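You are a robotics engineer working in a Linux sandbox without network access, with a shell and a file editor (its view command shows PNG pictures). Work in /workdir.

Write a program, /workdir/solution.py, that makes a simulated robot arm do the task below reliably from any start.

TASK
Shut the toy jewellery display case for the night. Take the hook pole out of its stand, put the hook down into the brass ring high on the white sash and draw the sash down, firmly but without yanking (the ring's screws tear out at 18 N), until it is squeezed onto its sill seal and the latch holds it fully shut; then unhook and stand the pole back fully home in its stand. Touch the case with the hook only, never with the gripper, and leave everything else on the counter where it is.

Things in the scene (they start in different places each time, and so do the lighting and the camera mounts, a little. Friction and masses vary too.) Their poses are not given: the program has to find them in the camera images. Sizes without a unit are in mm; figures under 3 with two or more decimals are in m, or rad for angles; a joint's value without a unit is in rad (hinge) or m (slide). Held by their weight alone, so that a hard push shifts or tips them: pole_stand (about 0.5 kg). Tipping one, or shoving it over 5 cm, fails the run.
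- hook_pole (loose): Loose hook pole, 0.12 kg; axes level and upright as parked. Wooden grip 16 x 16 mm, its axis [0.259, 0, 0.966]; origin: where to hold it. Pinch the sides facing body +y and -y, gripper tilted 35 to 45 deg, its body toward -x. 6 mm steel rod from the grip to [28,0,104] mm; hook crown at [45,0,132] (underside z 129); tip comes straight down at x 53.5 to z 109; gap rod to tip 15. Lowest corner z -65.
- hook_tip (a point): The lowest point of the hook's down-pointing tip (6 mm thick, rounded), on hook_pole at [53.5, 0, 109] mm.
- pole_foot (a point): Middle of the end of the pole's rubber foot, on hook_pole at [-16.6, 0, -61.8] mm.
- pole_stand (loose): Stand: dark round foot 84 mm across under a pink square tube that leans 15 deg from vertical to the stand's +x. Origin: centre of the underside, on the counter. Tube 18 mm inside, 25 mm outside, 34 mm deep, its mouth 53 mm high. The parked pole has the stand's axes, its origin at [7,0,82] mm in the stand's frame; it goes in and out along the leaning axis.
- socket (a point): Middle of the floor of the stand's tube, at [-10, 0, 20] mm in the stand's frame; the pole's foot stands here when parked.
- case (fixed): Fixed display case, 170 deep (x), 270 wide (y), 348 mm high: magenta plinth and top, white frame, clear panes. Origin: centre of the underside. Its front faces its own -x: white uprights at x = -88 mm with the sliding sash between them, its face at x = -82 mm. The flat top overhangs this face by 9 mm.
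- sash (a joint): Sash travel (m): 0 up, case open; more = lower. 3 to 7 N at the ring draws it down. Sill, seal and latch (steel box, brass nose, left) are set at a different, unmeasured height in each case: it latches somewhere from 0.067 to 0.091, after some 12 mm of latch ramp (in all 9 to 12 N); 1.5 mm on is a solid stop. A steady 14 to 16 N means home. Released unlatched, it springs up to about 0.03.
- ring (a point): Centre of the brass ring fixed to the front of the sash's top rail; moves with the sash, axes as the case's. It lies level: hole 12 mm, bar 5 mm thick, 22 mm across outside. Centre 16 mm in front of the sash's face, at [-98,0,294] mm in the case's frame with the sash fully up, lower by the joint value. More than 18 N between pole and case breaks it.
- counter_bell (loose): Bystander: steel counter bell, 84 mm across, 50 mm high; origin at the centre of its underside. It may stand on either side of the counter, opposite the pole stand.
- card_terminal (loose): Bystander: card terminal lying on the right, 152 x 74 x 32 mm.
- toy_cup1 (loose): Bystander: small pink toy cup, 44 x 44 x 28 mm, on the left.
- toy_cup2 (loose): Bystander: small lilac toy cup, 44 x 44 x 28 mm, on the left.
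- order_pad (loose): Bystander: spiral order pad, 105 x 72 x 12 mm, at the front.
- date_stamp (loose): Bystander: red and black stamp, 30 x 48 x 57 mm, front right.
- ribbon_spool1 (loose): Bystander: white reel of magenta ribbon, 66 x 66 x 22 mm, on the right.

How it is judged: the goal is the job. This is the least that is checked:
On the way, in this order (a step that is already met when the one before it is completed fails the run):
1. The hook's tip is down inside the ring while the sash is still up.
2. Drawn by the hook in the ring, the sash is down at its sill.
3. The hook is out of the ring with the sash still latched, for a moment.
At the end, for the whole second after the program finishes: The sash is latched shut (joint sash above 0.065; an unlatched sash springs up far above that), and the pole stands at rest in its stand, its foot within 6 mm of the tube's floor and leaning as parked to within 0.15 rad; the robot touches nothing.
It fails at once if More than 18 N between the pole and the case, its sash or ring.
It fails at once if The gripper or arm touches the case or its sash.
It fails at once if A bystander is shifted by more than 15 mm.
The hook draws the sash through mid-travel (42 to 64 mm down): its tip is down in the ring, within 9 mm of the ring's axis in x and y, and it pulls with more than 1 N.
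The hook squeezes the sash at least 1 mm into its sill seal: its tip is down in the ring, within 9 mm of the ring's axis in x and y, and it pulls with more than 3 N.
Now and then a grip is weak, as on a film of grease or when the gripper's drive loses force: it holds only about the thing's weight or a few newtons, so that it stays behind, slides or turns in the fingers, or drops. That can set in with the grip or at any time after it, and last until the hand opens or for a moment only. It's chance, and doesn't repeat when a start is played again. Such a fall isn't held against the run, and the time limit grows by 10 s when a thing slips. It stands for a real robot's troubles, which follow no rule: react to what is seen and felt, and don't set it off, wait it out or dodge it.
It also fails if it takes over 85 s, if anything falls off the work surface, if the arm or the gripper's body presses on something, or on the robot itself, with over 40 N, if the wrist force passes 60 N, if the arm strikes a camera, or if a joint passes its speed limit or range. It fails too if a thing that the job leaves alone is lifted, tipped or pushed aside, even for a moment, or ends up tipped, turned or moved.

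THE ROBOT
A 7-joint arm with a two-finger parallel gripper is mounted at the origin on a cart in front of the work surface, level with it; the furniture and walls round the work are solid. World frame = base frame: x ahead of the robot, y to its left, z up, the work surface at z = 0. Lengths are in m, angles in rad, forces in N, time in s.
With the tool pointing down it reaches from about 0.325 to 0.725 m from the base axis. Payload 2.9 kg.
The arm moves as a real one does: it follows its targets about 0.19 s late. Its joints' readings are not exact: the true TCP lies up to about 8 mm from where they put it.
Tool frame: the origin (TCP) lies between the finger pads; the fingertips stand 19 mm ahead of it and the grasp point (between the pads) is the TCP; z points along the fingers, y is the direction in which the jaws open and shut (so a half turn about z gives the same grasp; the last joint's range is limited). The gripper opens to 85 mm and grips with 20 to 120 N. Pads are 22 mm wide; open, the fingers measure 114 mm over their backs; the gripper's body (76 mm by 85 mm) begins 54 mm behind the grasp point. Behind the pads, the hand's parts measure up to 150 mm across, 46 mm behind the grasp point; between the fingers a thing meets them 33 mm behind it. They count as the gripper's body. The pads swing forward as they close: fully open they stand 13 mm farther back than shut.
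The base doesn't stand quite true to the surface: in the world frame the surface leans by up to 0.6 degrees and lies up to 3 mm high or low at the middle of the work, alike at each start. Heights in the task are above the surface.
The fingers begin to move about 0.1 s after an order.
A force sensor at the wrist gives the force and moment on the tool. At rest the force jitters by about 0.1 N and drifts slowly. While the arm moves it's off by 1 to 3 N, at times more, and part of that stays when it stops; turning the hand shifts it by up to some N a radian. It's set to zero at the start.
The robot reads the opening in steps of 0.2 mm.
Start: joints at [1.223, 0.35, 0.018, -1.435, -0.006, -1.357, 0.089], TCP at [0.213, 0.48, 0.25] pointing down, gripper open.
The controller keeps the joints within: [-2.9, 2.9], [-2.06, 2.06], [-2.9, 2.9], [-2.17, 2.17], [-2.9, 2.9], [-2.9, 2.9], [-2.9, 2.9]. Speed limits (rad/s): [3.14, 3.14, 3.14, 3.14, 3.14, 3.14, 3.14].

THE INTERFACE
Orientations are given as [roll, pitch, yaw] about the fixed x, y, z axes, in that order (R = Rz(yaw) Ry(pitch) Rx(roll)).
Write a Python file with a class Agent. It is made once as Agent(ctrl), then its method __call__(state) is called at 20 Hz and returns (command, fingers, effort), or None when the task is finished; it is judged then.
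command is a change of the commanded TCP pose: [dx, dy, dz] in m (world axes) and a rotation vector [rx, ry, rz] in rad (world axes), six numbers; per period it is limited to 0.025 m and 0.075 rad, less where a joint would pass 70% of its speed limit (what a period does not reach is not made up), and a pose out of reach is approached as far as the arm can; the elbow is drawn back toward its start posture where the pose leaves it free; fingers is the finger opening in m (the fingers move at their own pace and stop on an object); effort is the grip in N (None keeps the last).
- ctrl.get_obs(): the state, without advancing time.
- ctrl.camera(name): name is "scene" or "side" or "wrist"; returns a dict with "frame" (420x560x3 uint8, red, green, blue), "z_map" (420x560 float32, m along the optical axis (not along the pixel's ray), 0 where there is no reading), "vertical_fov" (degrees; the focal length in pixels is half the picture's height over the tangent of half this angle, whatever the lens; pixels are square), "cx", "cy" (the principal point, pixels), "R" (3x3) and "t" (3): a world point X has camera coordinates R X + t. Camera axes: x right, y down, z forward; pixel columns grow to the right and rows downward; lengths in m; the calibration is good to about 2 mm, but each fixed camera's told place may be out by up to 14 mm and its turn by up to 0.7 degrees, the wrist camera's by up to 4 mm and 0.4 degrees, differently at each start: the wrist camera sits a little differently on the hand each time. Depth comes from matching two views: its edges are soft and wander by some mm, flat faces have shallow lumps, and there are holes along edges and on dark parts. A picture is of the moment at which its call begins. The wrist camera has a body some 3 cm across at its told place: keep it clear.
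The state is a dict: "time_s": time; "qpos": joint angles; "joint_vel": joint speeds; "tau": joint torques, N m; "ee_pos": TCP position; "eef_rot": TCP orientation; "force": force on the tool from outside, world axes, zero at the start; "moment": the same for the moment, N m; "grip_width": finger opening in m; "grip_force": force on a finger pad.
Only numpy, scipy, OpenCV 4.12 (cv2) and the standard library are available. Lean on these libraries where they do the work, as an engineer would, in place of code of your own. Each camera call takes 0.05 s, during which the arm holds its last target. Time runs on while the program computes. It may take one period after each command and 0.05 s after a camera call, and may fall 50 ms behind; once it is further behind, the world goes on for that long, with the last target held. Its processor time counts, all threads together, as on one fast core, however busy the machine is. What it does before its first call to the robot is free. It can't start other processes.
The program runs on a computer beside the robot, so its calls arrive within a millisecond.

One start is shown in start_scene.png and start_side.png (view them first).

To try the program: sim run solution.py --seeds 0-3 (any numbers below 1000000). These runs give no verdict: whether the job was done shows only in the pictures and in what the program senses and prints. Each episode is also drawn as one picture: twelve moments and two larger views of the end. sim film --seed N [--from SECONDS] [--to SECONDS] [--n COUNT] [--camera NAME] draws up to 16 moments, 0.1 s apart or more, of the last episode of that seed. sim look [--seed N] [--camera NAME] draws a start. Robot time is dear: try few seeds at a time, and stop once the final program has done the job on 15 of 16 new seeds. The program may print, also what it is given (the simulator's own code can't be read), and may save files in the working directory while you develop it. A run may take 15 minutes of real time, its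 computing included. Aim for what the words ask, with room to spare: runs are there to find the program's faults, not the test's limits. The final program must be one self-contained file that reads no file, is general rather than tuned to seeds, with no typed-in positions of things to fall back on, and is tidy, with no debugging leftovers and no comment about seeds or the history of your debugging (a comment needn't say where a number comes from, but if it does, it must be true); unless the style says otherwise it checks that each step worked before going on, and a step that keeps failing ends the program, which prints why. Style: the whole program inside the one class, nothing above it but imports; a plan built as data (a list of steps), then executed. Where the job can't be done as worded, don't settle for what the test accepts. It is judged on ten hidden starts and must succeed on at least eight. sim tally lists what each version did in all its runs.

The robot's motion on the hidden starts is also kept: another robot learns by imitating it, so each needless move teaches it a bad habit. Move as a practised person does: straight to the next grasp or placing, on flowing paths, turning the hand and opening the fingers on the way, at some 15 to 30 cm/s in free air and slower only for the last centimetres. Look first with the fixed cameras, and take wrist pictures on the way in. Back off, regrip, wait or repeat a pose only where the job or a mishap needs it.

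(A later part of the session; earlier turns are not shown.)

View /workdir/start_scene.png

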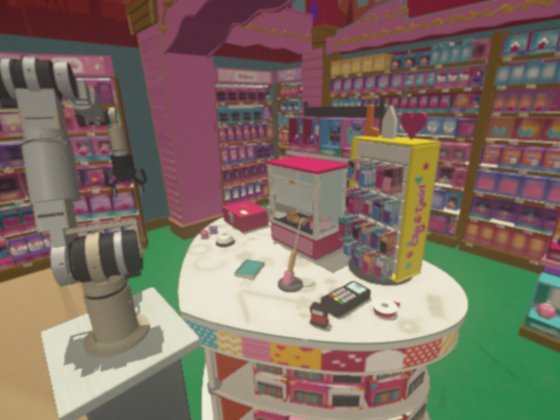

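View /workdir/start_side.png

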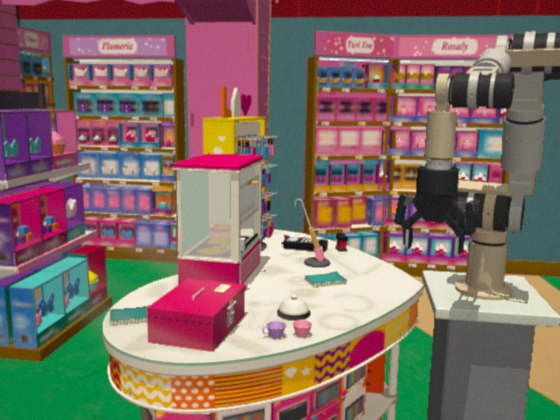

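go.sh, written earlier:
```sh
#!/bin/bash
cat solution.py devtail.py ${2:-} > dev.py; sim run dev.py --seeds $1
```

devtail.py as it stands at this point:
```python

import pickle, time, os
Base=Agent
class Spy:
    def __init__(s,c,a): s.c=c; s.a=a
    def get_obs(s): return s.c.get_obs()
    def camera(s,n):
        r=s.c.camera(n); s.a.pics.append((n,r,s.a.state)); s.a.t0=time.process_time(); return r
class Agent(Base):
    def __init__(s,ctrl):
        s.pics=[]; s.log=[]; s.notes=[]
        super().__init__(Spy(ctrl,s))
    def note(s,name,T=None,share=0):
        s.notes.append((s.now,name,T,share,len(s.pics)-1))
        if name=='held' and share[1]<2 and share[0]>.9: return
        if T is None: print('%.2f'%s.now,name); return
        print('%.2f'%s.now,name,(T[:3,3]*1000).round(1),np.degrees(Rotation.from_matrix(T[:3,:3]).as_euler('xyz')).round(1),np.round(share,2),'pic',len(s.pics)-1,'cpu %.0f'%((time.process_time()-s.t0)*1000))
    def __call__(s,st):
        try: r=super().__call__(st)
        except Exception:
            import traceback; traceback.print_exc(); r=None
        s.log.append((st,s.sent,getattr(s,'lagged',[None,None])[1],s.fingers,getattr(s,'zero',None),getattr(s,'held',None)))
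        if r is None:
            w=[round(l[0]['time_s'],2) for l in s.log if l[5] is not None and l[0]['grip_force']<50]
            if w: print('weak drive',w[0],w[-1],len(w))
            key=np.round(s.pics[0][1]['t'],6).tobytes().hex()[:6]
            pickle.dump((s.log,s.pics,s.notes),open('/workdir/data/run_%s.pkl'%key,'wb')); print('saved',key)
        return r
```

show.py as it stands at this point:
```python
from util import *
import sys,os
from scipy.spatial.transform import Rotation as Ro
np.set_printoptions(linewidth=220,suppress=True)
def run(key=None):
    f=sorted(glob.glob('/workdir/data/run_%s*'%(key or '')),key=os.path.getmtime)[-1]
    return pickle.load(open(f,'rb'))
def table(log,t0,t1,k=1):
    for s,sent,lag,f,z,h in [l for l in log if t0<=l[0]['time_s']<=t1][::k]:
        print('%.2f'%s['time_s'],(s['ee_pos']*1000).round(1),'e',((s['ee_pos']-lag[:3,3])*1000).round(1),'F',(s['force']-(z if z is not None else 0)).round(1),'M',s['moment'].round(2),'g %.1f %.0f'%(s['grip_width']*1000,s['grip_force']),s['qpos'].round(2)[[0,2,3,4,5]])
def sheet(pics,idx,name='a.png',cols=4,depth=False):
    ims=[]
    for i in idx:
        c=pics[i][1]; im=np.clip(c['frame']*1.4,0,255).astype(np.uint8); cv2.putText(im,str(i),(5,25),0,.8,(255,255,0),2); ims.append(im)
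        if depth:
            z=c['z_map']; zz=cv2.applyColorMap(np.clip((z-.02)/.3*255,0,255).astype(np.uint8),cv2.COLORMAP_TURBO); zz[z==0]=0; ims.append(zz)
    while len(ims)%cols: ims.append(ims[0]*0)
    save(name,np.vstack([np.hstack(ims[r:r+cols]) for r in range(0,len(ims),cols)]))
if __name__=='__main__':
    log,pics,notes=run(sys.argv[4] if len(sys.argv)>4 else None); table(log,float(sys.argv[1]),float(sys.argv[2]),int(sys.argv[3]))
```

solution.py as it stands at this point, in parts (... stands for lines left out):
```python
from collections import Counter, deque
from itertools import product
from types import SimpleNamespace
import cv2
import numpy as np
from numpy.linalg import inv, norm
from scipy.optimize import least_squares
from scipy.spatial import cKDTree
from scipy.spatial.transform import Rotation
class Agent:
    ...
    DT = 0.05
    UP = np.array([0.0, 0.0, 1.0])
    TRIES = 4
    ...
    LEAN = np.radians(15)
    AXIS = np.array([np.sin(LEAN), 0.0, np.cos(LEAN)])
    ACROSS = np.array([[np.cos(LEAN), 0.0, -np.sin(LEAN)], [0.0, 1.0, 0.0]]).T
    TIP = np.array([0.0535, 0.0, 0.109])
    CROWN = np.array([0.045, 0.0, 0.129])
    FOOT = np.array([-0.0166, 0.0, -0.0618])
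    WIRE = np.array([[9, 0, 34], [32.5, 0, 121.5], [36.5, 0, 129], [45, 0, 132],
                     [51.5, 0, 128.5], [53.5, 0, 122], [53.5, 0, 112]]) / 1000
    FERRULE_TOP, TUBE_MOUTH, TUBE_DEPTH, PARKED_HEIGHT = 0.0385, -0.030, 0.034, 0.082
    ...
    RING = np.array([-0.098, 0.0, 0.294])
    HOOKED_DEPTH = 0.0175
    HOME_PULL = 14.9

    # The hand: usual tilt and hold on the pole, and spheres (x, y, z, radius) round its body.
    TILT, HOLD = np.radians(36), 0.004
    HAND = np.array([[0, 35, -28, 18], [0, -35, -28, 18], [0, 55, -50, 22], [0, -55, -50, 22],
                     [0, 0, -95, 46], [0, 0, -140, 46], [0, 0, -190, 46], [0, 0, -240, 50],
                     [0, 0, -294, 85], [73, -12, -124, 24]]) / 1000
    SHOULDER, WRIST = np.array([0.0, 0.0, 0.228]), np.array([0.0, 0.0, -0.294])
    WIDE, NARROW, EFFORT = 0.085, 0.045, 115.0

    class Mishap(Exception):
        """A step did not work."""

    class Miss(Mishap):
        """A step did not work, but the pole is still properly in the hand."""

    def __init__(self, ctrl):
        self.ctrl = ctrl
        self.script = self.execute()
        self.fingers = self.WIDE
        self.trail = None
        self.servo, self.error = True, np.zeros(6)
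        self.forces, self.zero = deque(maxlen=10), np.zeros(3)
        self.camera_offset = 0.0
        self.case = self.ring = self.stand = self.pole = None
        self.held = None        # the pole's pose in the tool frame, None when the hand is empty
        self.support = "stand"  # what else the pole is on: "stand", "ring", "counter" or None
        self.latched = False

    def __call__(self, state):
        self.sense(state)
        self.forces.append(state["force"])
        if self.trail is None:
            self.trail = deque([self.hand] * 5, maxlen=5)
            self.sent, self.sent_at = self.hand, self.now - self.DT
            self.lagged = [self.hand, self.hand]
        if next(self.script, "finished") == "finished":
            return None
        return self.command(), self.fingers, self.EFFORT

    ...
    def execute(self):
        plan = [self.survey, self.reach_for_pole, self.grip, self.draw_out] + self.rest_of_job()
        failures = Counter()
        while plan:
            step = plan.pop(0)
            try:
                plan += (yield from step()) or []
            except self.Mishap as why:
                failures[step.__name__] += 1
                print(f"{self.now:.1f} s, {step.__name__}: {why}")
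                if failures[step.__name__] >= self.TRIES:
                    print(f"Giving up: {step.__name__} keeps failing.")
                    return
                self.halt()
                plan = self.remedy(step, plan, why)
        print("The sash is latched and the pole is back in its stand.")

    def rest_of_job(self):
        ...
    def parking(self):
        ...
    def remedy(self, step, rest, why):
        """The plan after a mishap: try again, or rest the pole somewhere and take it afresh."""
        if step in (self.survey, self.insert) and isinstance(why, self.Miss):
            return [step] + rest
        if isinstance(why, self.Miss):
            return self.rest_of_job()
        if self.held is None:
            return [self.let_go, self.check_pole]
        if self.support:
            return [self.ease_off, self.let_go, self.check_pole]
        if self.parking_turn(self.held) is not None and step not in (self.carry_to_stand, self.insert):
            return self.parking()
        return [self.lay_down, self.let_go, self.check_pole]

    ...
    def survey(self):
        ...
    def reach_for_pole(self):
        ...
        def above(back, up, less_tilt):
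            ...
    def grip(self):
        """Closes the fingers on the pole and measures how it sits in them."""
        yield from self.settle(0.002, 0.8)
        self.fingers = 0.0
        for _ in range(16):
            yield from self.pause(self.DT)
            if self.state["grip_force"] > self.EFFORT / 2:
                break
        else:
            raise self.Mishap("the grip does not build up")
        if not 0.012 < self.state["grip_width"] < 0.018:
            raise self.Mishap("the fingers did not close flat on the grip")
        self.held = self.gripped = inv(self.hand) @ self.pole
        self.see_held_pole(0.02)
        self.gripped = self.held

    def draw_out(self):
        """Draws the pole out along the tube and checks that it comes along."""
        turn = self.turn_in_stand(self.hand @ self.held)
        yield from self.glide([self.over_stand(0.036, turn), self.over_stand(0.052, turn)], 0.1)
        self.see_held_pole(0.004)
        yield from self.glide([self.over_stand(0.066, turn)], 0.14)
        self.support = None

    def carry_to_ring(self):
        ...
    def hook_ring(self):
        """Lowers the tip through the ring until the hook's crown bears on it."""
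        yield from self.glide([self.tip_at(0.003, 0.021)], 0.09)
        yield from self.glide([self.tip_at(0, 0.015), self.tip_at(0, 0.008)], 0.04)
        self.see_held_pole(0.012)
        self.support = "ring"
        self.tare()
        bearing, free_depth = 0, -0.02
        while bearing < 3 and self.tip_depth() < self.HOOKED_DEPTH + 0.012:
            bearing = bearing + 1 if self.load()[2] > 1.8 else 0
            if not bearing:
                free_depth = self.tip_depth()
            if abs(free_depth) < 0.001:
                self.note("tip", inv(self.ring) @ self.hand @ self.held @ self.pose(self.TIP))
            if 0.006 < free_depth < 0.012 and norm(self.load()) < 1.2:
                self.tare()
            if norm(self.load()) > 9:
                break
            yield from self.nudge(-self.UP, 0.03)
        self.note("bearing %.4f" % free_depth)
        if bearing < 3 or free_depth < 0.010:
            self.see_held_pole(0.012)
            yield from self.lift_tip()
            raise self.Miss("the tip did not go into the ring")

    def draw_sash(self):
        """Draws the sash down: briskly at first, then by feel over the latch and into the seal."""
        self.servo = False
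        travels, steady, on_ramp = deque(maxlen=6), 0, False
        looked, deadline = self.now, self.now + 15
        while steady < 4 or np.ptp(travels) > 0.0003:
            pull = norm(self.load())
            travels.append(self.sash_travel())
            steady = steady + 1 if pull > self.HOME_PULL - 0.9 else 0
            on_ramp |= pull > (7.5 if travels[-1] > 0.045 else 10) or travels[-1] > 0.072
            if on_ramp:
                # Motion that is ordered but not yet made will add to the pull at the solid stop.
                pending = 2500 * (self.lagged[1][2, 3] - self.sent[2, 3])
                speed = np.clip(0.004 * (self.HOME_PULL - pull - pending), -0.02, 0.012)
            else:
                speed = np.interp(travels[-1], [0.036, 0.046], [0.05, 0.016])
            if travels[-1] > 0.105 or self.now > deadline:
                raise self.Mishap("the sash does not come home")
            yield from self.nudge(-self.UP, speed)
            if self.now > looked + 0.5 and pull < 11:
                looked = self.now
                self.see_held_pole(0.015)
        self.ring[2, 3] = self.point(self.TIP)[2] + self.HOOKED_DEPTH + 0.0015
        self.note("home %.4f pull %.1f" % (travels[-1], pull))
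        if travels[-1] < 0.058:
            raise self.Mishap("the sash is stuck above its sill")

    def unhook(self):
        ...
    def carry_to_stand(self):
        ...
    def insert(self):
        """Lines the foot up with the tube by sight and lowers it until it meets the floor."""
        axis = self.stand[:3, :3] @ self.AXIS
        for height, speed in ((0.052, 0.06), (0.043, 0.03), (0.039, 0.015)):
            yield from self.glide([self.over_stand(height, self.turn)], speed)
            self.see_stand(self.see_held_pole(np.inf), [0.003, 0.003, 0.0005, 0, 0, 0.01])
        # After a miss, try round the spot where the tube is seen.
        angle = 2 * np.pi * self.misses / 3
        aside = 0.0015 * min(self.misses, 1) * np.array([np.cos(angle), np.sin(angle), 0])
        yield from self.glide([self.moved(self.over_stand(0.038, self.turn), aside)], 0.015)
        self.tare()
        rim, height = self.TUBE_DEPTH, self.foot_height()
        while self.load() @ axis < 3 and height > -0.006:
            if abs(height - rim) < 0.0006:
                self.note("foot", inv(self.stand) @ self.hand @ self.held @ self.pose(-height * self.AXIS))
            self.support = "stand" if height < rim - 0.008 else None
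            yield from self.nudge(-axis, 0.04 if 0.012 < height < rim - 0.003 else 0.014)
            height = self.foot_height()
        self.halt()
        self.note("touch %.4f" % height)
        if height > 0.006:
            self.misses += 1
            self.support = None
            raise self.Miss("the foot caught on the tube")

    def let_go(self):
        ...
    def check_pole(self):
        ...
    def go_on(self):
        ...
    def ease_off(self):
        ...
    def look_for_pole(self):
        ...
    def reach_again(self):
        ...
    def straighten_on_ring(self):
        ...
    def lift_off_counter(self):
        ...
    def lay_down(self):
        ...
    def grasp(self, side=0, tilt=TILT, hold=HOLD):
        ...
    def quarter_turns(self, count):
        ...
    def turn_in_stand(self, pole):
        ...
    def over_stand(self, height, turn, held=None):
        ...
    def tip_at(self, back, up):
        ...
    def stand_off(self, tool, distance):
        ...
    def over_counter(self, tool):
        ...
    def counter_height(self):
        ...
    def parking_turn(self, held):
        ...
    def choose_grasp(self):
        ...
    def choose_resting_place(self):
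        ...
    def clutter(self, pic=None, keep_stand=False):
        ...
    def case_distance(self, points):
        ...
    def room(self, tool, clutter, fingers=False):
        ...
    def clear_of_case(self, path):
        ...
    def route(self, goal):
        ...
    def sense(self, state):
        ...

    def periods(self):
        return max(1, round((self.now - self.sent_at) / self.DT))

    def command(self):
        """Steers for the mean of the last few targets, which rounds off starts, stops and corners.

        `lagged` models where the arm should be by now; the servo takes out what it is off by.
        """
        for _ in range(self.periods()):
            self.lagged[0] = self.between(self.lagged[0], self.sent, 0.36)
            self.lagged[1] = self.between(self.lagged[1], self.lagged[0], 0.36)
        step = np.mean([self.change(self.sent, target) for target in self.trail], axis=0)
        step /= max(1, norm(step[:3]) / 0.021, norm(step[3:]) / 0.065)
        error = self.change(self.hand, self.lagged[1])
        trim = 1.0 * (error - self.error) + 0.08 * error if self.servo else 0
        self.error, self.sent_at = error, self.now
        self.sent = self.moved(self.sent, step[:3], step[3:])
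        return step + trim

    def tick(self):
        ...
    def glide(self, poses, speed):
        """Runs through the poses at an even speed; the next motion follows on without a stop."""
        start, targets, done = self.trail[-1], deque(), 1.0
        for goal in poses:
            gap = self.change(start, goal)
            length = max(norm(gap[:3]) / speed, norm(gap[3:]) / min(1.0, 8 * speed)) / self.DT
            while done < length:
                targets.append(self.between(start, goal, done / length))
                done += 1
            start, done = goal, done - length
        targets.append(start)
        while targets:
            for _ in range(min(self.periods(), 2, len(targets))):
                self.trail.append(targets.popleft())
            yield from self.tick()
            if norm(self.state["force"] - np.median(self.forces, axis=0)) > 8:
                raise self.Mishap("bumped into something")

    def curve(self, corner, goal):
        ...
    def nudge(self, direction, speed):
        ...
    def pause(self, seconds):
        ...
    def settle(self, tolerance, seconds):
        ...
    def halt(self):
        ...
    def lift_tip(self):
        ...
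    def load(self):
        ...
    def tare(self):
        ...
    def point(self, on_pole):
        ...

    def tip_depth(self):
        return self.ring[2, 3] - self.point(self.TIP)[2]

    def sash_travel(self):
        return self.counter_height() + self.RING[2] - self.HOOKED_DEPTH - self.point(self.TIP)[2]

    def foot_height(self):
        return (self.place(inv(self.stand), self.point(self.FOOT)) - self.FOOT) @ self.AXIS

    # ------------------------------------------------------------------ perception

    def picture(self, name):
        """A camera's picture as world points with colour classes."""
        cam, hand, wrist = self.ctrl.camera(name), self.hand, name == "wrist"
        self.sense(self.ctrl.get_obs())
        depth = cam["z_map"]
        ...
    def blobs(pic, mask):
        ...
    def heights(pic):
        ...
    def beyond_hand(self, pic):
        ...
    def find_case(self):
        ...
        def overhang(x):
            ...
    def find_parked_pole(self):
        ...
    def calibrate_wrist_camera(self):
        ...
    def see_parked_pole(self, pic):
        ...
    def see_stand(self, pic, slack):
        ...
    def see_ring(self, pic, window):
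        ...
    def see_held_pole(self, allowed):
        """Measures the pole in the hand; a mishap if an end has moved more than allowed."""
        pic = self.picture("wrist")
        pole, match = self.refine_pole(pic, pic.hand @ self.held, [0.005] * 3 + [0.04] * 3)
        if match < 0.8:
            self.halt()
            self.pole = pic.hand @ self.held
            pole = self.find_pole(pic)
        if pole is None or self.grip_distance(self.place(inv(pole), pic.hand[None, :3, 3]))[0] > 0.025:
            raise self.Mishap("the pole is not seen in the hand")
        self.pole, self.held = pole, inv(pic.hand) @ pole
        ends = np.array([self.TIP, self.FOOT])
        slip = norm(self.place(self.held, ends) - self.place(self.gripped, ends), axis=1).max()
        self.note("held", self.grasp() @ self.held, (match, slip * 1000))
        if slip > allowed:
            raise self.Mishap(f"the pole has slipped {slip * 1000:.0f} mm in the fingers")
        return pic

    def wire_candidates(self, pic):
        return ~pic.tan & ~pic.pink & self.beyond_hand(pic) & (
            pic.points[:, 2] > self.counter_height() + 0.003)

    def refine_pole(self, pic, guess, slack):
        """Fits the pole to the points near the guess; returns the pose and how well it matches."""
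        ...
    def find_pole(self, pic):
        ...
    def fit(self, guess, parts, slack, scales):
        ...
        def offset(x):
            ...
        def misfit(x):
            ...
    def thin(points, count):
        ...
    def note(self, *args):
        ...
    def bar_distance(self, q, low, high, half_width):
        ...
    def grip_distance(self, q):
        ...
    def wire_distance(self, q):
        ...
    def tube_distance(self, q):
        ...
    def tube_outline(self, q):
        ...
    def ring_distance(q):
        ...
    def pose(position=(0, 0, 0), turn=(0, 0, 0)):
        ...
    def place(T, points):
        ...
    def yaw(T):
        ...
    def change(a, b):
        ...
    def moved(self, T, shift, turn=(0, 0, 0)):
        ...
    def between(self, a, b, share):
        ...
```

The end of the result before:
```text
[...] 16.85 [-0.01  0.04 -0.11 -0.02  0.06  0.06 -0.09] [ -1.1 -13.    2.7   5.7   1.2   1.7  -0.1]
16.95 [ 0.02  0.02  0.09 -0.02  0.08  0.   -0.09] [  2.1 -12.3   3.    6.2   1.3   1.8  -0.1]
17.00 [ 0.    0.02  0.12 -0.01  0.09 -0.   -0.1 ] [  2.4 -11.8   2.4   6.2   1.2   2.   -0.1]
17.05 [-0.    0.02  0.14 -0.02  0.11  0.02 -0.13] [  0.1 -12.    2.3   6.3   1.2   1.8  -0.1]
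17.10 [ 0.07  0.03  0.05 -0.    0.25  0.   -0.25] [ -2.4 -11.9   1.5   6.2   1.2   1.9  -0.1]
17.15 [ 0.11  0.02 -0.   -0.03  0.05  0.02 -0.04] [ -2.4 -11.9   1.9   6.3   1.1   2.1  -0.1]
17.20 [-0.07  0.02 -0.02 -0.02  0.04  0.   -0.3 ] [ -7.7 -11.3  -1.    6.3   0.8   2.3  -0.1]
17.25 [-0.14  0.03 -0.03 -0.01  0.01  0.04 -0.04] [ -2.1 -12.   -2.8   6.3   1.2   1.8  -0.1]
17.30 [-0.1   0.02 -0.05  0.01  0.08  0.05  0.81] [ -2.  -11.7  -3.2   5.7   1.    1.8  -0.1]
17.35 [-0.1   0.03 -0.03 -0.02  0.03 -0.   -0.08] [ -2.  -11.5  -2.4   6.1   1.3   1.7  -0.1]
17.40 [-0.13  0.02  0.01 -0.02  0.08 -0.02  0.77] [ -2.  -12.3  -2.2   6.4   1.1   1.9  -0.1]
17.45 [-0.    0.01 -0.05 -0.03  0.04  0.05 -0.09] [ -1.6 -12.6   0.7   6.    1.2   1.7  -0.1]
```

```bash
cd /workdir; cat > ed.py <<'E'
s=open('/workdir/solution.py').read()
def cut(a,b,new):
    global s
    i=s.index(a); j=s.index(b,i) if b else len(s); s=s[:i]+new+s[j:]
def rep(a,b,n=1):
    global s
    assert s.count(a)>=1,a
    assert n==0 or s.count(a)==n,(a,s.count(a))
    s=s.replace(a,b)
def done(): open('/workdir/solution.py','w').write(s)
E
python3 - <<'E'
from ed import *
rep("        self.servo, self.error = True, np.zeros(6)\n","        self.servo, self.errors = True, deque([np.zeros(6)], maxlen=13)\n")
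rep("""            self.sent, self.sent_at = self.hand, self.now - self.DT
            self.lagged = [self.hand, self.hand]
""","""            self.orders = deque([self.hand] * len(self.LAG), maxlen=len(self.LAG))
            self.sent = self.due = self.hand
            self.sent_at = self.now - self.DT
""")
rep("    TRIES = 4\n","    TRIES = 5\n    LAG = np.array([1, 2, 3, 4, 4, 3, 2, 1]) / 20  # the arm's pose as a mean of its last targets\n")
cut("        `lagged` models","    def tick",'''        `due` is where the lagging arm should be by now. The servo takes out a lasting error
        slowly, and stiffens the arm in its own plane only: sideways it would set it swinging.
        """
        self.orders.extend([self.sent] * self.periods())
        behind = self.LAG @ [self.change(self.sent, order) for order in self.orders]
        self.due = self.moved(self.sent, behind[:3], behind[3:])
        step = np.mean([self.change(self.sent, target) for target in self.trail], axis=0)
        step /= max(1, norm(step[:3]) / 0.021, norm(step[3:]) / 0.065)
        self.sent, self.sent_at = self.moved(self.sent, step[:3], step[3:]), self.now
        self.errors.append(self.change(self.hand, self.due))
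        if not self.servo:
            return step
        side = np.cross(self.UP, self.hand[:3, 3]) / norm(self.hand[:2, 3])
        shift, turn = np.split(self.errors[-1] - self.errors[-2], 2)
        in_plane = np.r_[shift - side * (side @ shift), side * (side @ turn)]
        return step + 0.45 * in_plane + 0.045 * np.median(self.errors, axis=0)

''')
rep("self.lagged[1]","self.due",0)
rep('''            if norm(self.state["force"] - np.median(self.forces, axis=0)) > 8:''','''            if norm(self.state["force"]) > np.median(norm(self.forces, axis=1)) + 8:''')
rep('''        self.held = self.gripped = inv(self.hand) @ self.pole
        self.see_held_pole(0.02)
        self.gripped = self.held
''','''        self.held = self.gripped = inv(self.hand) @ self.pole
        self.sightings = 0
''')
rep("Closes the fingers on the pole and measures how it sits in them.","Closes the fingers on the pole.")
rep("self.see_held_pole(0.004)","self.see_held_pole(0.009)")
cut("        if pole is None or self.grip_distance","    def wire_candidates",'''        if pole is None or self.grip_distance(self.place(inv(pole), pic.hand[None, :3, 3]))[0] > 0.025:
            raise self.Lost("the pole is not seen in the hand")
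        seen = inv(pic.hand) @ pole
        self.sightings = self.sightings + 1 if self.apart(seen, self.held) < 0.003 else 1
        self.pole, self.held = pole, self.between(self.held, seen, 1 / min(self.sightings, 5))
        slip = self.apart(self.held, self.gripped)
        self.note("held", self.grasp() @ self.held, (match, slip * 1000, self.sightings))
        if slip > allowed:
            raise self.Mishap(f"the pole has slipped {slip * 1000:.0f} mm in the fingers")
        return pic

    def apart(self, a, b):
        ends = np.array([self.TIP, self.FOOT])
        return norm(self.place(a, ends) - self.place(b, ends), axis=1).max()

''')
rep('''    def __init__(self, ctrl):''','''    class Lost(Mishap):
        """The fingers hold something, but it is not known how."""

    def __init__(self, ctrl):''')
rep('''        if self.parking_turn(self.held) is not None and step not in (self.carry_to_stand, self.insert):
            return self.parking()
        return [self.lay_down, self.let_go, self.check_pole]
''','''        if isinstance(why, self.Lost) or self.parking_turn(self.held) is None:
            return [self.lay_down, self.let_go, self.check_pole]
        return self.parking()
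''')
rep('''            yield from self.nudge(-self.UP, 0.03)
''','''            astray = norm(self.point(self.TIP)[:2] - self.ring[:2, 3]) > 0.002
            yield from self.nudge(-self.UP, 0.006 if astray and free_depth < -0.003 else 0.03)
''')
rep("travels, steady, on_ramp = deque(maxlen=6), 0, False","travels, pulls, steady, on_ramp = deque(maxlen=6), deque(maxlen=6), 0, False")
rep("            travels.append(self.sash_travel())\n","            pulls.append(pull)\n            travels.append(self.sash_travel())\n")
rep("pending = 2500 * (self.due[2, 3] - self.sent[2, 3])","pending = max(2500 * (self.due[2, 3] - self.sent[2, 3]), pull - pulls[0])")
cut("        rim, height = self.TUBE_DEPTH","        self.halt()\n        self.note(\"touch",'''        rim, foot = self.TUBE_DEPTH, self.foot_in_stand()
        while self.load() @ axis < 3 and foot @ self.AXIS > -0.006:
            height = foot @ self.AXIS
            if abs(height - rim) < 0.0005:
                self.note("foot", self.pose(foot - height * self.AXIS))
            self.support = "stand" if height < rim - 0.008 else None
            astray = height > rim + 0.001 and norm((foot - aside) @ self.ACROSS) > 0.001
            speed = 0.004 if astray else 0.04 if 0.013 < height < rim - 0.002 else 0.014
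            yield from self.nudge(-axis, speed)
            foot = self.foot_in_stand()
        height = foot @ self.AXIS
''')
rep("self.moved(self.over_stand(0.038, self.turn), aside)","self.moved(self.over_stand(0.039, self.turn), self.stand[:3, :3] @ aside)")
rep("((0.052, 0.06), (0.043, 0.03), (0.039, 0.015))","((0.052, 0.06), (0.044, 0.03), (0.040, 0.015))")
cut("    def foot_height","    # ------------------------------------------------------------------ perception",'''    def foot_in_stand(self):
        """The foot's offset from the middle of the tube's floor, in the stand's axes."""
        return self.place(inv(self.stand), self.point(self.FOOT)) - self.FOOT

''')
done()
t=open('devtail.py').read()
t=t.replace("getattr(s,'lagged',[None,None])[1]","s.due").replace("share[1]<2 and share[0]>.9","share[1]<4 and share[0]>.9 and share[2]>1")
t=t.replace("pickle.dump((s.log,s.pics,s.notes),open('/workdir/data/run_%s.pkl'%key,'wb'));","pickle.dump((s.log,len(s.pics),s.notes),open('/workdir/data/run_%s.pkl'%key,'wb')); [pickle.dump(s.pics[k:k+30],open('/workdir/data/pic_%s_%d.pkl'%(key,k),'wb')) for k in range(0,len(s.pics),30)];")
t=t.replace("if name=='held' and","if name=='stand' and share[0]>.9 and not s.VERB: return\n        if name=='held' and").replace("class Agent(Base):","class Agent(Base):\n    VERB=True")
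open('devtail.py','w').write(t)
t=open('show.py').read()
t=t.replace("    return pickle.load(open(f,'rb'))","    log,n,notes=pickle.load(open(f,'rb'))\n    return log,sum([pickle.load(open(f.replace('run_','pic_').replace('.pkl','_%d.pkl'%k),'rb')) for k in range(0,n,30)],[]),notes")
open('show.py','w').write(t)
E
rm data/run_*; ./go.sh 1,4,7
```

```text
seed 1: ran (23.3 s, 0.3 s of it while the program computed)
  peaks (forces smoothed over 0.04 s; joint_speed as a share of its limit): {'wrist_N': 14.02, 'joint_speed': 0.81}
  printed:
    0.26 case [720.   83.9   0. ] [0.  0.  8.2] 0 pic 2 cpu 14
    0.26 pole [ 486.2 -196.2   82. ] [0. 0. 0.] 0 pic 2 cpu 18
    3.31 rough [ 492.3 -184.2   88.2] [0.1 4.1 3.1] 0.99 pic 3 cpu 94
    3.71 stand [ 486.  -183.8   89.6] [0.  0.  1.5] [  0.97 283.   146.  ] pic 4 cpu 78
    3.71 parked [ 492.4 -184.2   88.6] [-0.6  4.2  1.5] 0.97 pic 4 cpu 102
    5.91 held [-0.5 -0.   2.7] [-0.6 -0.2  0.1] [1.   2.24 1.  ] pic 5 cpu 55
    7.16 ring [627.1  75.  297.5] [0.  0.  8.2] [  1. 219.] pic 7 cpu 54
    7.56 ring [627.5  75.5 297.2] [0.  0.  8.2] [  1. 227.] pic 8 cpu 50
    8.96 tip [0.6 0.5 0.8] [-0.3 -0.1  0.1] 0 pic 9 cpu 61
    9.01 tip [ 0.5  0.7 -0.5] [-0.3 -0.1  0.1] 0 pic 9 cpu 66
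    9.71 bearing 0.0155
    15.01 home 0.0841 pull 14.4
    17.81 stand [ 486.8 -184.1   87.4] [0.  0.  1.3] [  0.97 172.    62.  ] pic 20 cpu 102
    18.17 stand [ 486.7 -184.3   87.4] [0. 0. 1.] [  0.99 181.    74.  ] pic 21 cpu 47
    18.47 stand [ 486.9 -184.4   87.3] [0.  0.  0.9] [  1. 191.  99.] pic 22 cpu 51
    19.67 foot [ 0.6  0.4 -0.2] [0. 0. 0.] 0 pic 22 cpu 135
    19.72 foot [ 0.5  0.4 -0.1] [0. 0. 0.] 0 pic 22 cpu 139
    20.92 touch 0.0022
    21.92 search [ 491.2 -180.7   88.8] [-0.2  4.1 -0.7] 0.7 pic 23 cpu 67
    21.92 found on stand [ 491.2 -180.6   88.8] [-0.2  4.1 -0.6] 0 pic 23 cpu 79
    21.92 foot [-0.1  4.   2.8] [0. 0. 0.] 0 pic 23 cpu 79
    The sash is latched and the pole is back in its stand.
    saved 6286c6
seed 4: ran (22.17 s, 0.27 s of it while the program computed)
  peaks (forces smoothed over 0.04 s; joint_speed as a share of its limit): {'wrist_N': 12.96, 'joint_speed': 0.75}
  printed:
    0.28 case [737.6  47.4   0. ] [ 0.   0.  -8.3] 0 pic 2 cpu 11
    0.28 pole [ 506.8 -198.3   82. ] [0. 0. 0.] 0 pic 2 cpu 11
    3.38 rough [ 512.5 -183.8   86.3] [-0.1  2.3  0.1] 0.94 pic 3 cpu 75
    3.78 stand [ 509.5 -187.2   85.2] [ 0.   0.  -0.8] [  0.91 313.   149.  ] pic 4 cpu 39
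    3.78 parked [ 514.3 -184.7   87.3] [-1.1  2.7 -0.9] 0.98 pic 4 cpu 79
    5.98 held [-0.9 -0.3  2. ] [-1.   1.4  1.1] [0.99 5.54 1.  ] pic 5 cpu 58
    6.78 held [-0.9 -0.4  1.9] [-0.9  1.4  1.5] [1.   5.68 2.  ] pic 6 cpu 43
    7.38 held [-0.9 -0.4  1.9] [-1.   1.4  1.5] [1.  5.8 3. ] pic 7 cpu 27
    7.38 ring [653.1  61.4 277.1] [ 0.   0.  -8.3] [  1. 144.] pic 7 cpu 35
    7.93 held [-0.9 -0.3  1.9] [-0.9  1.4  1.5] [1.   5.76 4.  ] pic 8 cpu 26
    7.93 ring [653.8  61.3 276.4] [ 0.   0.  -8.3] [  1. 203.] pic 8 cpu 34
    8.68 held [-0.9 -0.4  1.9] [-1.   1.4  1.5] [0.99 5.76 5.  ] pic 9 cpu 51
    9.28 tip [0.5 1.4 0.4] [-0.2 -0.1  0.1] 0 pic 9 cpu 91
    9.98 bearing 0.0157
    10.58 held [-0.9 -0.5  1.9] [-1.   1.4  1.6] [0.99 5.85 6.  ] pic 10 cpu 23
    11.13 held [-0.9 -0.6  1.9] [-1.1  1.4  1.6] [0.99 5.9  7.  ] pic 11 cpu 27
    11.68 held [-0.9 -0.7  1.9] [-1.1  1.3  1.7] [0.99 5.85 8.  ] pic 12 cpu 43
    12.23 held [-0.9 -0.8  2. ] [-1.2  1.3  1.7] [0.99 5.84 9.  ] pic 13 cpu 47
    12.78 held [-0.9 -0.9  2. ] [-1.2  1.1  1.7] [ 0.99  5.69 10.  ] pic 14 cpu 27
    13.83 home 0.0699 pull 14.1
    15.13 held [-0.9 -0.8  2. ] [-1.2  1.2  1.6] [ 1.    5.68 11.  ] pic 15 cpu 31
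    15.83 held [-0.9 -0.8  2. ] [-1.2  1.2  1.6] [ 1.    5.71 12.  ] pic 16 cpu 39
    16.73 held [-0.9 -0.8  2. ] [-1.2  1.2  1.6] [ 0.99  5.74 13.  ] pic 17 cpu 34
    16.73 stand [ 510.4 -185.6   85.3] [ 0.   0.  -0.8] [ 1. 30.  2.] pic 17 cpu 54
    17.03 held [-0.9 -0.7  2. ] [-1.2  1.3  1.6] [ 1.    5.73 14.  ] pic 18 cpu 35
    17.03 stand [ 509.7 -185.3   85.2] [ 0.   0.  -0.8] [ 0.96 43.    3.  ] pic 18 cpu 59
    17.33 held [-0.9 -0.8  2. ] [-1.2  1.3  1.6] [ 0.99  5.78 15.  ] pic 19 cpu 47
    17.33 stand [ 507.9 -185.3   85.4] [ 0.   0.  -0.7] [ 0.97 84.   33.  ] pic 19 cpu 83
    18.43 foot [ 0.  -0.6 -0. ] [0. 0. 0.] 0 pic 19 cpu 156
    18.48 foot [-0.  -0.5  0. ] [0. 0. 0.] 0 pic 19 cpu 159
    19.68 touch 0.0023
    20.68 search [ 511.9 -186.7   87.2] [0.4 4.2 0.4] 0.83 pic 20 cpu 143
    20.68 found on stand [ 511.9 -186.7   87.2] [0.5 4.2 0.6] 0 pic 20 cpu 151
    20.68 foot [-0.5 -1.3  3.1] [0. 0. 0.] 0 pic 20 cpu 155
    The sash is latched and the pole is back in its stand.
    saved 30f65e
seed 7: ran (21.26 s, 0.16 s of it while the program computed)
  peaks (forces smoothed over 0.04 s; joint_speed as a share of its limit): {'wrist_N': 12.92, 'joint_speed': 0.85}
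  printed:
    0.26 case [726.4  96.1   0. ] [ 0.   0.  -5.3] 0 pic 2 cpu 15
    0.26 pole [ 487.6 -159.    82. ] [0. 0. 0.] 0 pic 2 cpu 15
    3.16 rough [ 492.4 -157.9   88.4] [-0.2  4.3 -6.1] 0.98 pic 3 cpu 66
    3.56 stand [ 487.3 -157.2   86.8] [ 0.   0.  -5.7] [  0.95 295.   149.  ] pic 4 cpu 53
    3.56 parked [ 492.5 -158.1   88.6] [-0.1  4.2 -5.7] 0.99 pic 4 cpu 71
    5.26 held [-0.2 -0.5  2.1] [-0.9  0.3  0.6] [0.99 3.58 1.  ] pic 5 cpu 47
    6.71 ring [633.9  92.1 277.1] [ 0.   0.  -5.3] [  1. 144.] pic 7 cpu 43
    7.26 ring [634.   92.3 277. ] [ 0.   0.  -5.3] [  0.99 126.  ] pic 8 cpu 67
    8.56 tip [0.6 0.9 0.7] [-0.2 -0.1  0.2] 0 pic 9 cpu 57
    8.61 tip [ 0.5  0.9 -0.7] [-0.2 -0.1  0.1] 0 pic 9 cpu 61
    9.26 bearing 0.0145
    12.91 home 0.0724 pull 14.1
    15.76 stand [ 487.6 -153.7   87.2] [ 0.   0.  -5.8] [ 1. 81. 32.] pic 17 cpu 47
    16.06 stand [ 487.9 -153.9   87.7] [ 0.   0.  -5.8] [  0.99 112.    39.  ] pic 18 cpu 59
    16.31 stand [ 487.8 -153.8   87.7] [ 0.   0.  -5.7] [  1. 148.  71.] pic 19 cpu 55
    17.61 foot [ 0.4  0.7 -0.1] [0. 0. 0.] 0 pic 19 cpu 139
    17.66 foot [ 0.3  0.6 -0.1] [0. 0. 0.] 0 pic 19 cpu 142
    18.86 touch 0.0025
    19.86 search [ 492.4 -152.5   89.1] [-0.8  4.3 -5.5] 0.67 pic 20 cpu 172
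    19.86 found on stand [ 492.4 -152.5   89.1] [-0.8  4.3 -5.3] 0 pic 20 cpu 184
    19.86 foot [-0.1  0.7  2.8] [0. 0. 0.] 0 pic 20 cpu 188
    The sash is latched and the pole is back in its stand.
    saved 39984d
seed 1 drawn, picture: /workdir/pics/film_24_1.png
seed 4 drawn, picture: /workdir/pics/film_24_4.png
seed 7 drawn, picture: /workdir/pics/film_24_7.png
3 run
```

```bash
cd /workdir; cat >> show.py <<'E'
E
cat > plot.py <<'E'
from show import *
def plot(keys,name='a.png',t0=0,t1=None):
    ims=[]
    for key in keys:
        log,pics,notes=run(key); t=np.array([l[0]['time_s'] for l in log]); T=t1 or t[-1]
        x=np.array([l[0]['ee_pos'] for l in log]); e=(x-np.array([l[2][:3,3] for l in log]))*1000
        F=np.array([l[0]['force'] for l in log]); qv=np.array([l[0]['joint_vel'] for l in log]); q=np.array([l[0]['qpos'] for l in log])
        sp=np.r_[0,np.linalg.norm(np.diff(x,axis=0),axis=1)/np.diff(t)]*100
        cols=[(255,0,0),(0,160,0),(0,0,255),(200,140,0),(160,0,160),(0,170,170),(0,0,0)]
        for lab,Y,lo,hi in (('err mm +-10',e,-10,10),('F -5..17',F,-5,17),('qvel +-1.5',qv,-1.5,1.5),('speed 0..35cm/s',sp[:,None],0,35)):
            im=np.full((130,2000,3),255,np.uint8); Y0=lambda y:(129-(np.clip(y,lo,hi)-lo)/(hi-lo)*129)
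            for s in range(int(t0),int(T)+1): u=int((s-t0)/(T-t0)*1999); cv2.line(im,(u,0),(u,130),(225,225,225)); cv2.putText(im,str(s),(u,128),0,.35,(90,90,90))
            cv2.line(im,(0,int(Y0(0))),(2000,int(Y0(0))),(200,200,200)); cv2.line(im,(0,0),(2000,0),(0,0,0))
            for k in range(Y.shape[1]): cv2.polylines(im,[np.c_[(t-t0)/(T-t0)*1999,Y0(Y[:,k])].astype(np.int32)],False,cols[k],1,cv2.LINE_AA)
            cv2.putText(im,key+' '+lab,(5,14),0,.5,(0,0,0)); ims.append(im)
        i=np.unravel_index(abs(qv).argmax(),qv.shape); print(key,'max qv',qv[i],'joint',i[1]+1,'t',t[i[0]],'q4min',q[:,3].min(),'q6max',q[:,5].max())
    save(name,np.vstack(ims))
if __name__=='__main__': plot(sys.argv[1:])
E
python3 plot.py 6286 30f6 3998
```

View /workdir/a.png

```text
6286 max qv 1.064958753186973 joint 7 t 6.8083 q4min -2.0602196674349242 q6max -0.09297310186147546
30f6 max qv 1.7053928911090452 joint 7 t 6.7333 q4min -2.0742401363859453 q6max -0.1181244388392543
3998 max qv 1.4973176650217725 joint 7 t 5.9583 q4min -2.144023598254608 q6max -0.13420997170540275
```

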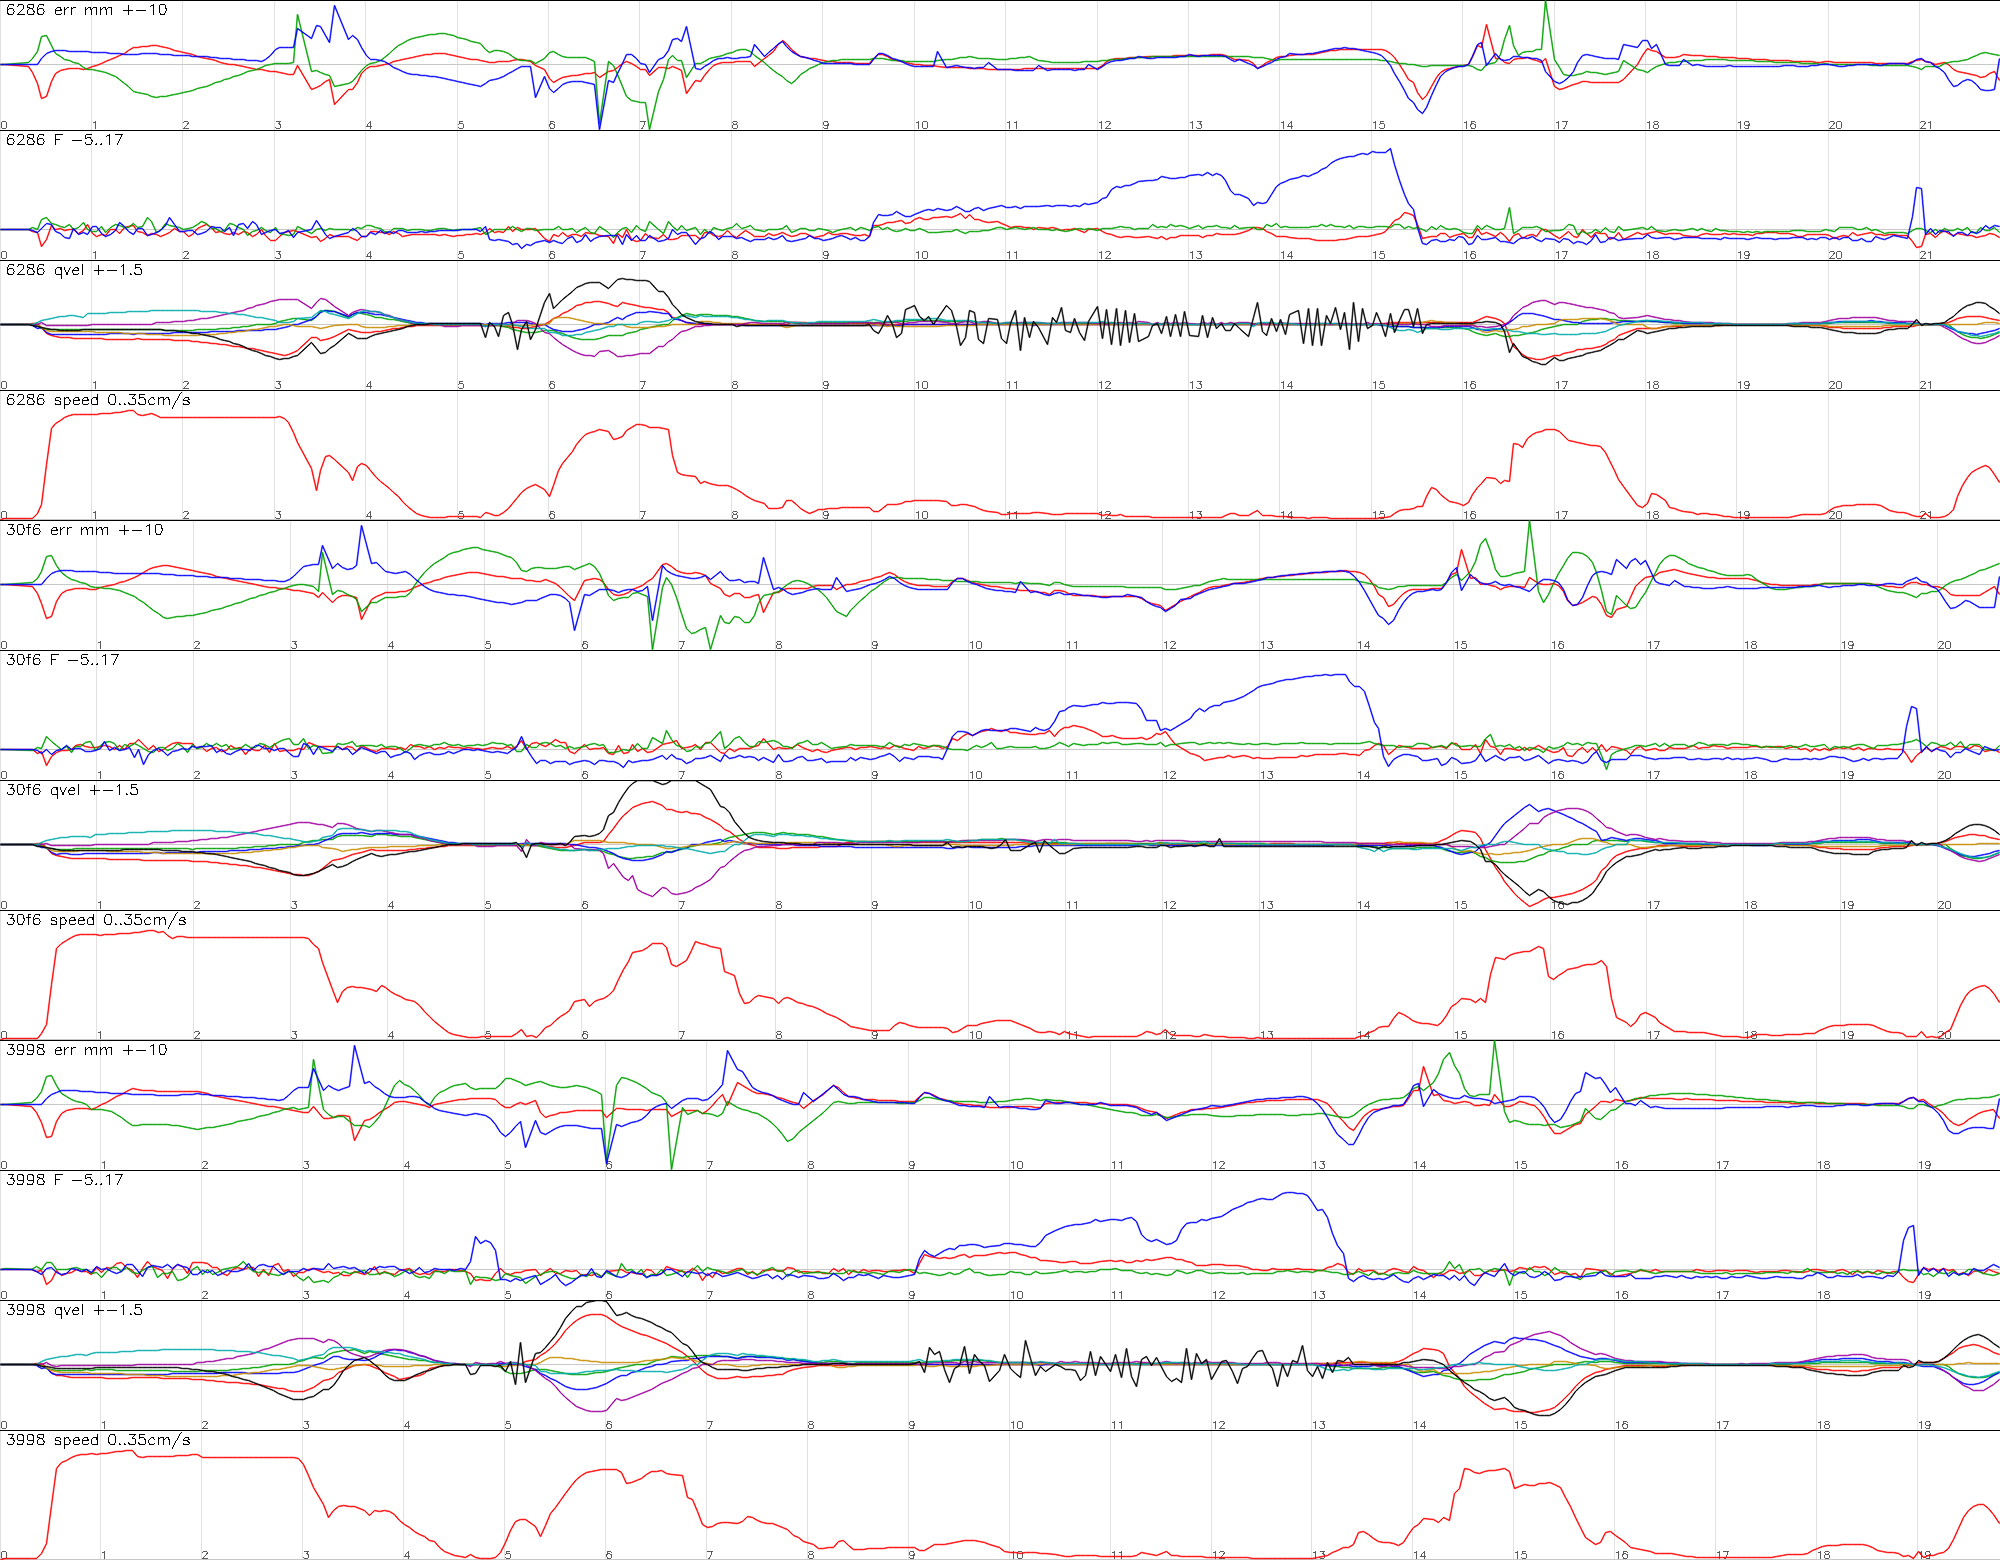

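```bash
cd /workdir; python3 - <<'E'
from ed import *
rep("        self.servo, self.errors = True, deque([np.zeros(6)], maxlen=13)\n","        self.servo, self.error, self.errors = True, np.zeros(6), deque(maxlen=11)\n")
cut("        self.errors.append(self.change","    def tick",'''        error = self.change(self.hand, self.due)
        shift, turn = np.split(error - self.error, 2)
        self.error = error
        # Error along a brisk motion is only a matter of timing.
        lasting = [e - way * (way @ e) / (way @ way + brisk ** 2) for e, way, brisk
                   in zip(np.split(error, 2), np.split(behind, 2), (0.008, 0.02))]
        self.errors.append(np.concatenate(lasting))
        if not self.servo:
            return step
        side = np.cross(self.UP, self.hand[:3, 3]) / norm(self.hand[:2, 3])
        in_plane = np.r_[shift - side * (side @ shift), side * (side @ turn)]
        return step + 0.45 * in_plane + 0.05 * np.median(self.errors, axis=0)

''')
rep("WIDE, NARROW, EFFORT = 0.085, 0.045, 115.0","WIDE, NARROW, EFFORT = 0.085, 0.045, 100.0")
done()
E
sed -i 's/VERB=True/VERB=False/; s/share\[1\]<4 and/share[1]<7 and/' devtail.py; ./go.sh 6,8,9,10
```

```text
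seed 6: ran (20.0 s, 0.2 s of it while the program computed)
  peaks (forces smoothed over 0.04 s; joint_speed as a share of its limit): {'wrist_N': 14.3, 'joint_speed': 0.29}
  printed:
    0.25 case [711.   46.4   0. ] [ 0.   0.  -2.4] 0 pic 2 cpu 11
    0.25 pole [507.6 258.1  82. ] [0. 0. 0.] 0 pic 2 cpu 11
    1.75 rough [511.4 254.   88.5] [ 0.4  4.4 10.1] 0.98 pic 3 cpu 71
    2.15 stand [506.8 252.5  86.2] [0.  0.  7.3] [  0.81 524.   125.  ] pic 4 cpu 70
    2.15 parked [511.8 252.8  88.8] [-1.   4.5  7.4] 0.99 pic 4 cpu 102
    4.20 held [ 1.9 -0.   0.1] [0.3 0.  0.9] [0.99 2.75 1.  ] pic 5 cpu 35
    5.30 ring [627.8  38.3 299.1] [ 0.   0.  -2.4] [  1. 243.] pic 7 cpu 63
    5.75 ring [627.5  38.1 300.2] [ 0.   0.  -2.4] [  1. 235.] pic 8 cpu 27
    7.00 tip [0.7 0.9 0.9] [0.  0.  0.1] 0 pic 9 cpu 77
    7.05 tip [ 0.6  0.9 -0.5] [0.  0.  0.1] 0 pic 9 cpu 80
    7.70 bearing 0.0137
    12.70 home 0.0830 pull 15.3
    16.35 foot [ 0.1  0.  -0. ] [0. 0. 0.] 0 pic 22 cpu 84
    16.40 foot [ 0.1  0.1 -0. ] [0. 0. 0.] 0 pic 22 cpu 86
    17.60 touch 0.0023
    18.60 search [511.9 254.   87.7] [0.4 4.6 8.8] 0.79 pic 23 cpu 75
    18.60 found on stand [511.9 254.   87.7] [0.4 4.6 8.9] 0 pic 23 cpu 83
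    18.60 foot [-0.2  0.6  2.5] [0. 0. 0.] 0 pic 23 cpu 87
    The sash is latched and the pole is back in its stand.
    saved 204608
seed 8: ran (20.15 s, 0.15 s of it while the program computed)
  peaks (forces smoothed over 0.04 s; joint_speed as a share of its limit): {'wrist_N': 14.23, 'joint_speed': 0.38}
  printed:
    0.29 case [708.3  82.2   0. ] [0.  0.  4.4] 0 pic 2 cpu 7
    0.29 pole [476.7 259.   82. ] [0. 0. 0.] 0 pic 2 cpu 11
    1.74 rough [477.  270.2  86.8] [-0.3  4.5 -8.3] 0.99 pic 3 cpu 82
    2.14 parked [477.6 271.8  86.1] [ 0.   4.7 -7.8] 0.99 pic 4 cpu 62
    3.89 held [ 1.2  0.1 -0.5] [ 0.4 -0.1  0.7] [0.99 0.63 1.  ] pic 5 cpu 31
    5.14 ring [617.6  82.9 293.1] [0.  0.  4.4] [  1. 193.] pic 7 cpu 35
    5.59 ring [618.2  83.  294. ] [0.  0.  4.4] [  1. 238.] pic 8 cpu 72
    6.99 tip [-0.   0.1  0.1] [ 0.3  0.  -0. ] 0 pic 9 cpu 76
    7.69 bearing 0.0146
    12.14 home 0.0749 pull 14.7
    16.54 foot [ 0.3 -0.1 -0.1] [0. 0. 0.] 0 pic 21 cpu 155
    16.59 foot [ 0.2 -0.  -0.1] [0. 0. 0.] 0 pic 21 cpu 161
    17.79 touch 0.0023
    18.79 search [474.3 269.7  84.2] [ 0.9  4.7 -6.6] 0.82 pic 22 cpu 110
    18.79 found on stand [474.3 269.7  84.2] [ 1.   4.7 -6.4] 0 pic 22 cpu 122
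    18.79 foot [-0.6 -1.8  2.6] [0. 0. 0.] 0 pic 22 cpu 122
    The sash is latched and the pole is back in its stand.
    saved 124f76
seed 9: ran (20.62 s, 0.12 s of it while the program computed)
  peaks (forces smoothed over 0.04 s; joint_speed as a share of its limit): {'wrist_N': 13.78, 'joint_speed': 0.51}
  printed:
    0.26 case [731.5  31.6   0. ] [0.  0.  3.7] 0 pic 2 cpu 11
    0.26 pole [472.4 267.7  82. ] [0. 0. 0.] 0 pic 2 cpu 11
    1.71 rough [472.4 266.9  87.7] [ -0.3   2.5 -14.3] 0.95 pic 3 cpu 51
    2.11 stand [468.9 269.1  84.7] [  0.    0.  -12.7] [  0.88 510.   119.  ] pic 4 cpu 63
    2.11 parked [473.5 267.3  87.2] [  0.2   4.5 -12.7] 0.99 pic 4 cpu 107
    3.91 held [ 1.2 -0.7 -0.4] [-0.2 -0.2 -0.3] [0.99 1.9  1.  ] pic 5 cpu 38
    5.31 ring [645.7  20.5 294. ] [0.  0.  3.7] [  1. 202.] pic 7 cpu 39
    5.76 ring [645.8  20.5 294.8] [0.  0.  3.7] [  1. 231.] pic 8 cpu 50
    7.01 tip [0.6 1.  0.1] [ 0.5 -0.1 -0.1] 0 pic 9 cpu 65
    7.76 bearing 0.0158
    12.31 home 0.0698 pull 14.2
    17.01 foot [ 0.4  0.1 -0.1] [0. 0. 0.] 0 pic 20 cpu 199
    17.06 foot [ 0.3  0.1 -0.1] [0. 0. 0.] 0 pic 20 cpu 204
    18.26 touch 0.0022
    19.26 search [472.  267.2  85.2] [  0.9   4.4 -11.5] 0.83 pic 21 cpu 130
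    19.26 found on stand [472.  267.2  85.2] [  0.9   4.4 -11.5] 0 pic 21 cpu 146
    19.26 foot [-0.1 -0.9  2.6] [0. 0. 0.] 0 pic 21 cpu 146
    The sash is latched and the pole is back in its stand.
    saved 356266
seed 10: ran (22.72 s, 0.32 s of it while the program computed)
  peaks (forces smoothed over 0.04 s; joint_speed as a share of its limit): {'wrist_N': 12.95, 'joint_speed': 0.66}
  printed:
    0.25 case [745.3  36.3   0. ] [ 0.   0.  -5.6] 0 pic 2 cpu 7
    0.25 pole [ 502.  -197.3   82. ] [0. 0. 0.] 0 pic 2 cpu 7
    3.30 rough [ 505.4 -200.4   86.6] [-0.1  4.  -2.8] 0.97 pic 3 cpu 79
    3.70 parked [ 505.7 -200.3   86.5] [ 0.8  3.9 -4.4] 0.99 pic 4 cpu 55
    5.90 held [-0.5 -0.5  1.5] [-0.7  0.1  1. ] [0.99 1.59 1.  ] pic 5 cpu 51
    7.30 ring [650.4  31.9 294.7] [ 0.   0.  -5.6] [  1. 195.] pic 7 cpu 50
    7.70 ring [650.   31.8 294.2] [ 0.   0.  -5.6] [  1. 120.] pic 8 cpu 35
    8.95 tip [0.3 0.6 0.5] [-0.1 -0.1  0.1] 0 pic 9 cpu 62
    9.00 tip [ 0.2  0.6 -1. ] [-0.1 -0.   0.1] 0 pic 9 cpu 66
    9.70 bearing 0.0155
    14.40 home 0.0744 pull 14.2
    18.95 foot [ 0.6  0.4 -0.1] [0. 0. 0.] 0 pic 20 cpu 134
    20.15 touch 0.0023
    21.15 search [ 505.4 -201.5   86.1] [-0.1  4.  -4.5] 0.74 pic 21 cpu 107
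    21.15 found on stand [ 505.4 -201.5   86.1] [-0.2  4.  -4.7] 0 pic 21 cpu 119
    21.15 foot [ 0.2 -0.4  2.7] [0. 0. 0.] 0 pic 21 cpu 119
    The sash is latched and the pole is back in its stand.
    saved cf4a5a
seed 6 drawn, picture: /workdir/pics/film_28_6.png
seed 8 drawn, picture: /workdir/pics/film_28_8.png
seed 9 drawn, picture: /workdir/pics/film_28_9.png
seed 10 drawn, picture: /workdir/pics/film_28_10.png
4 run
```

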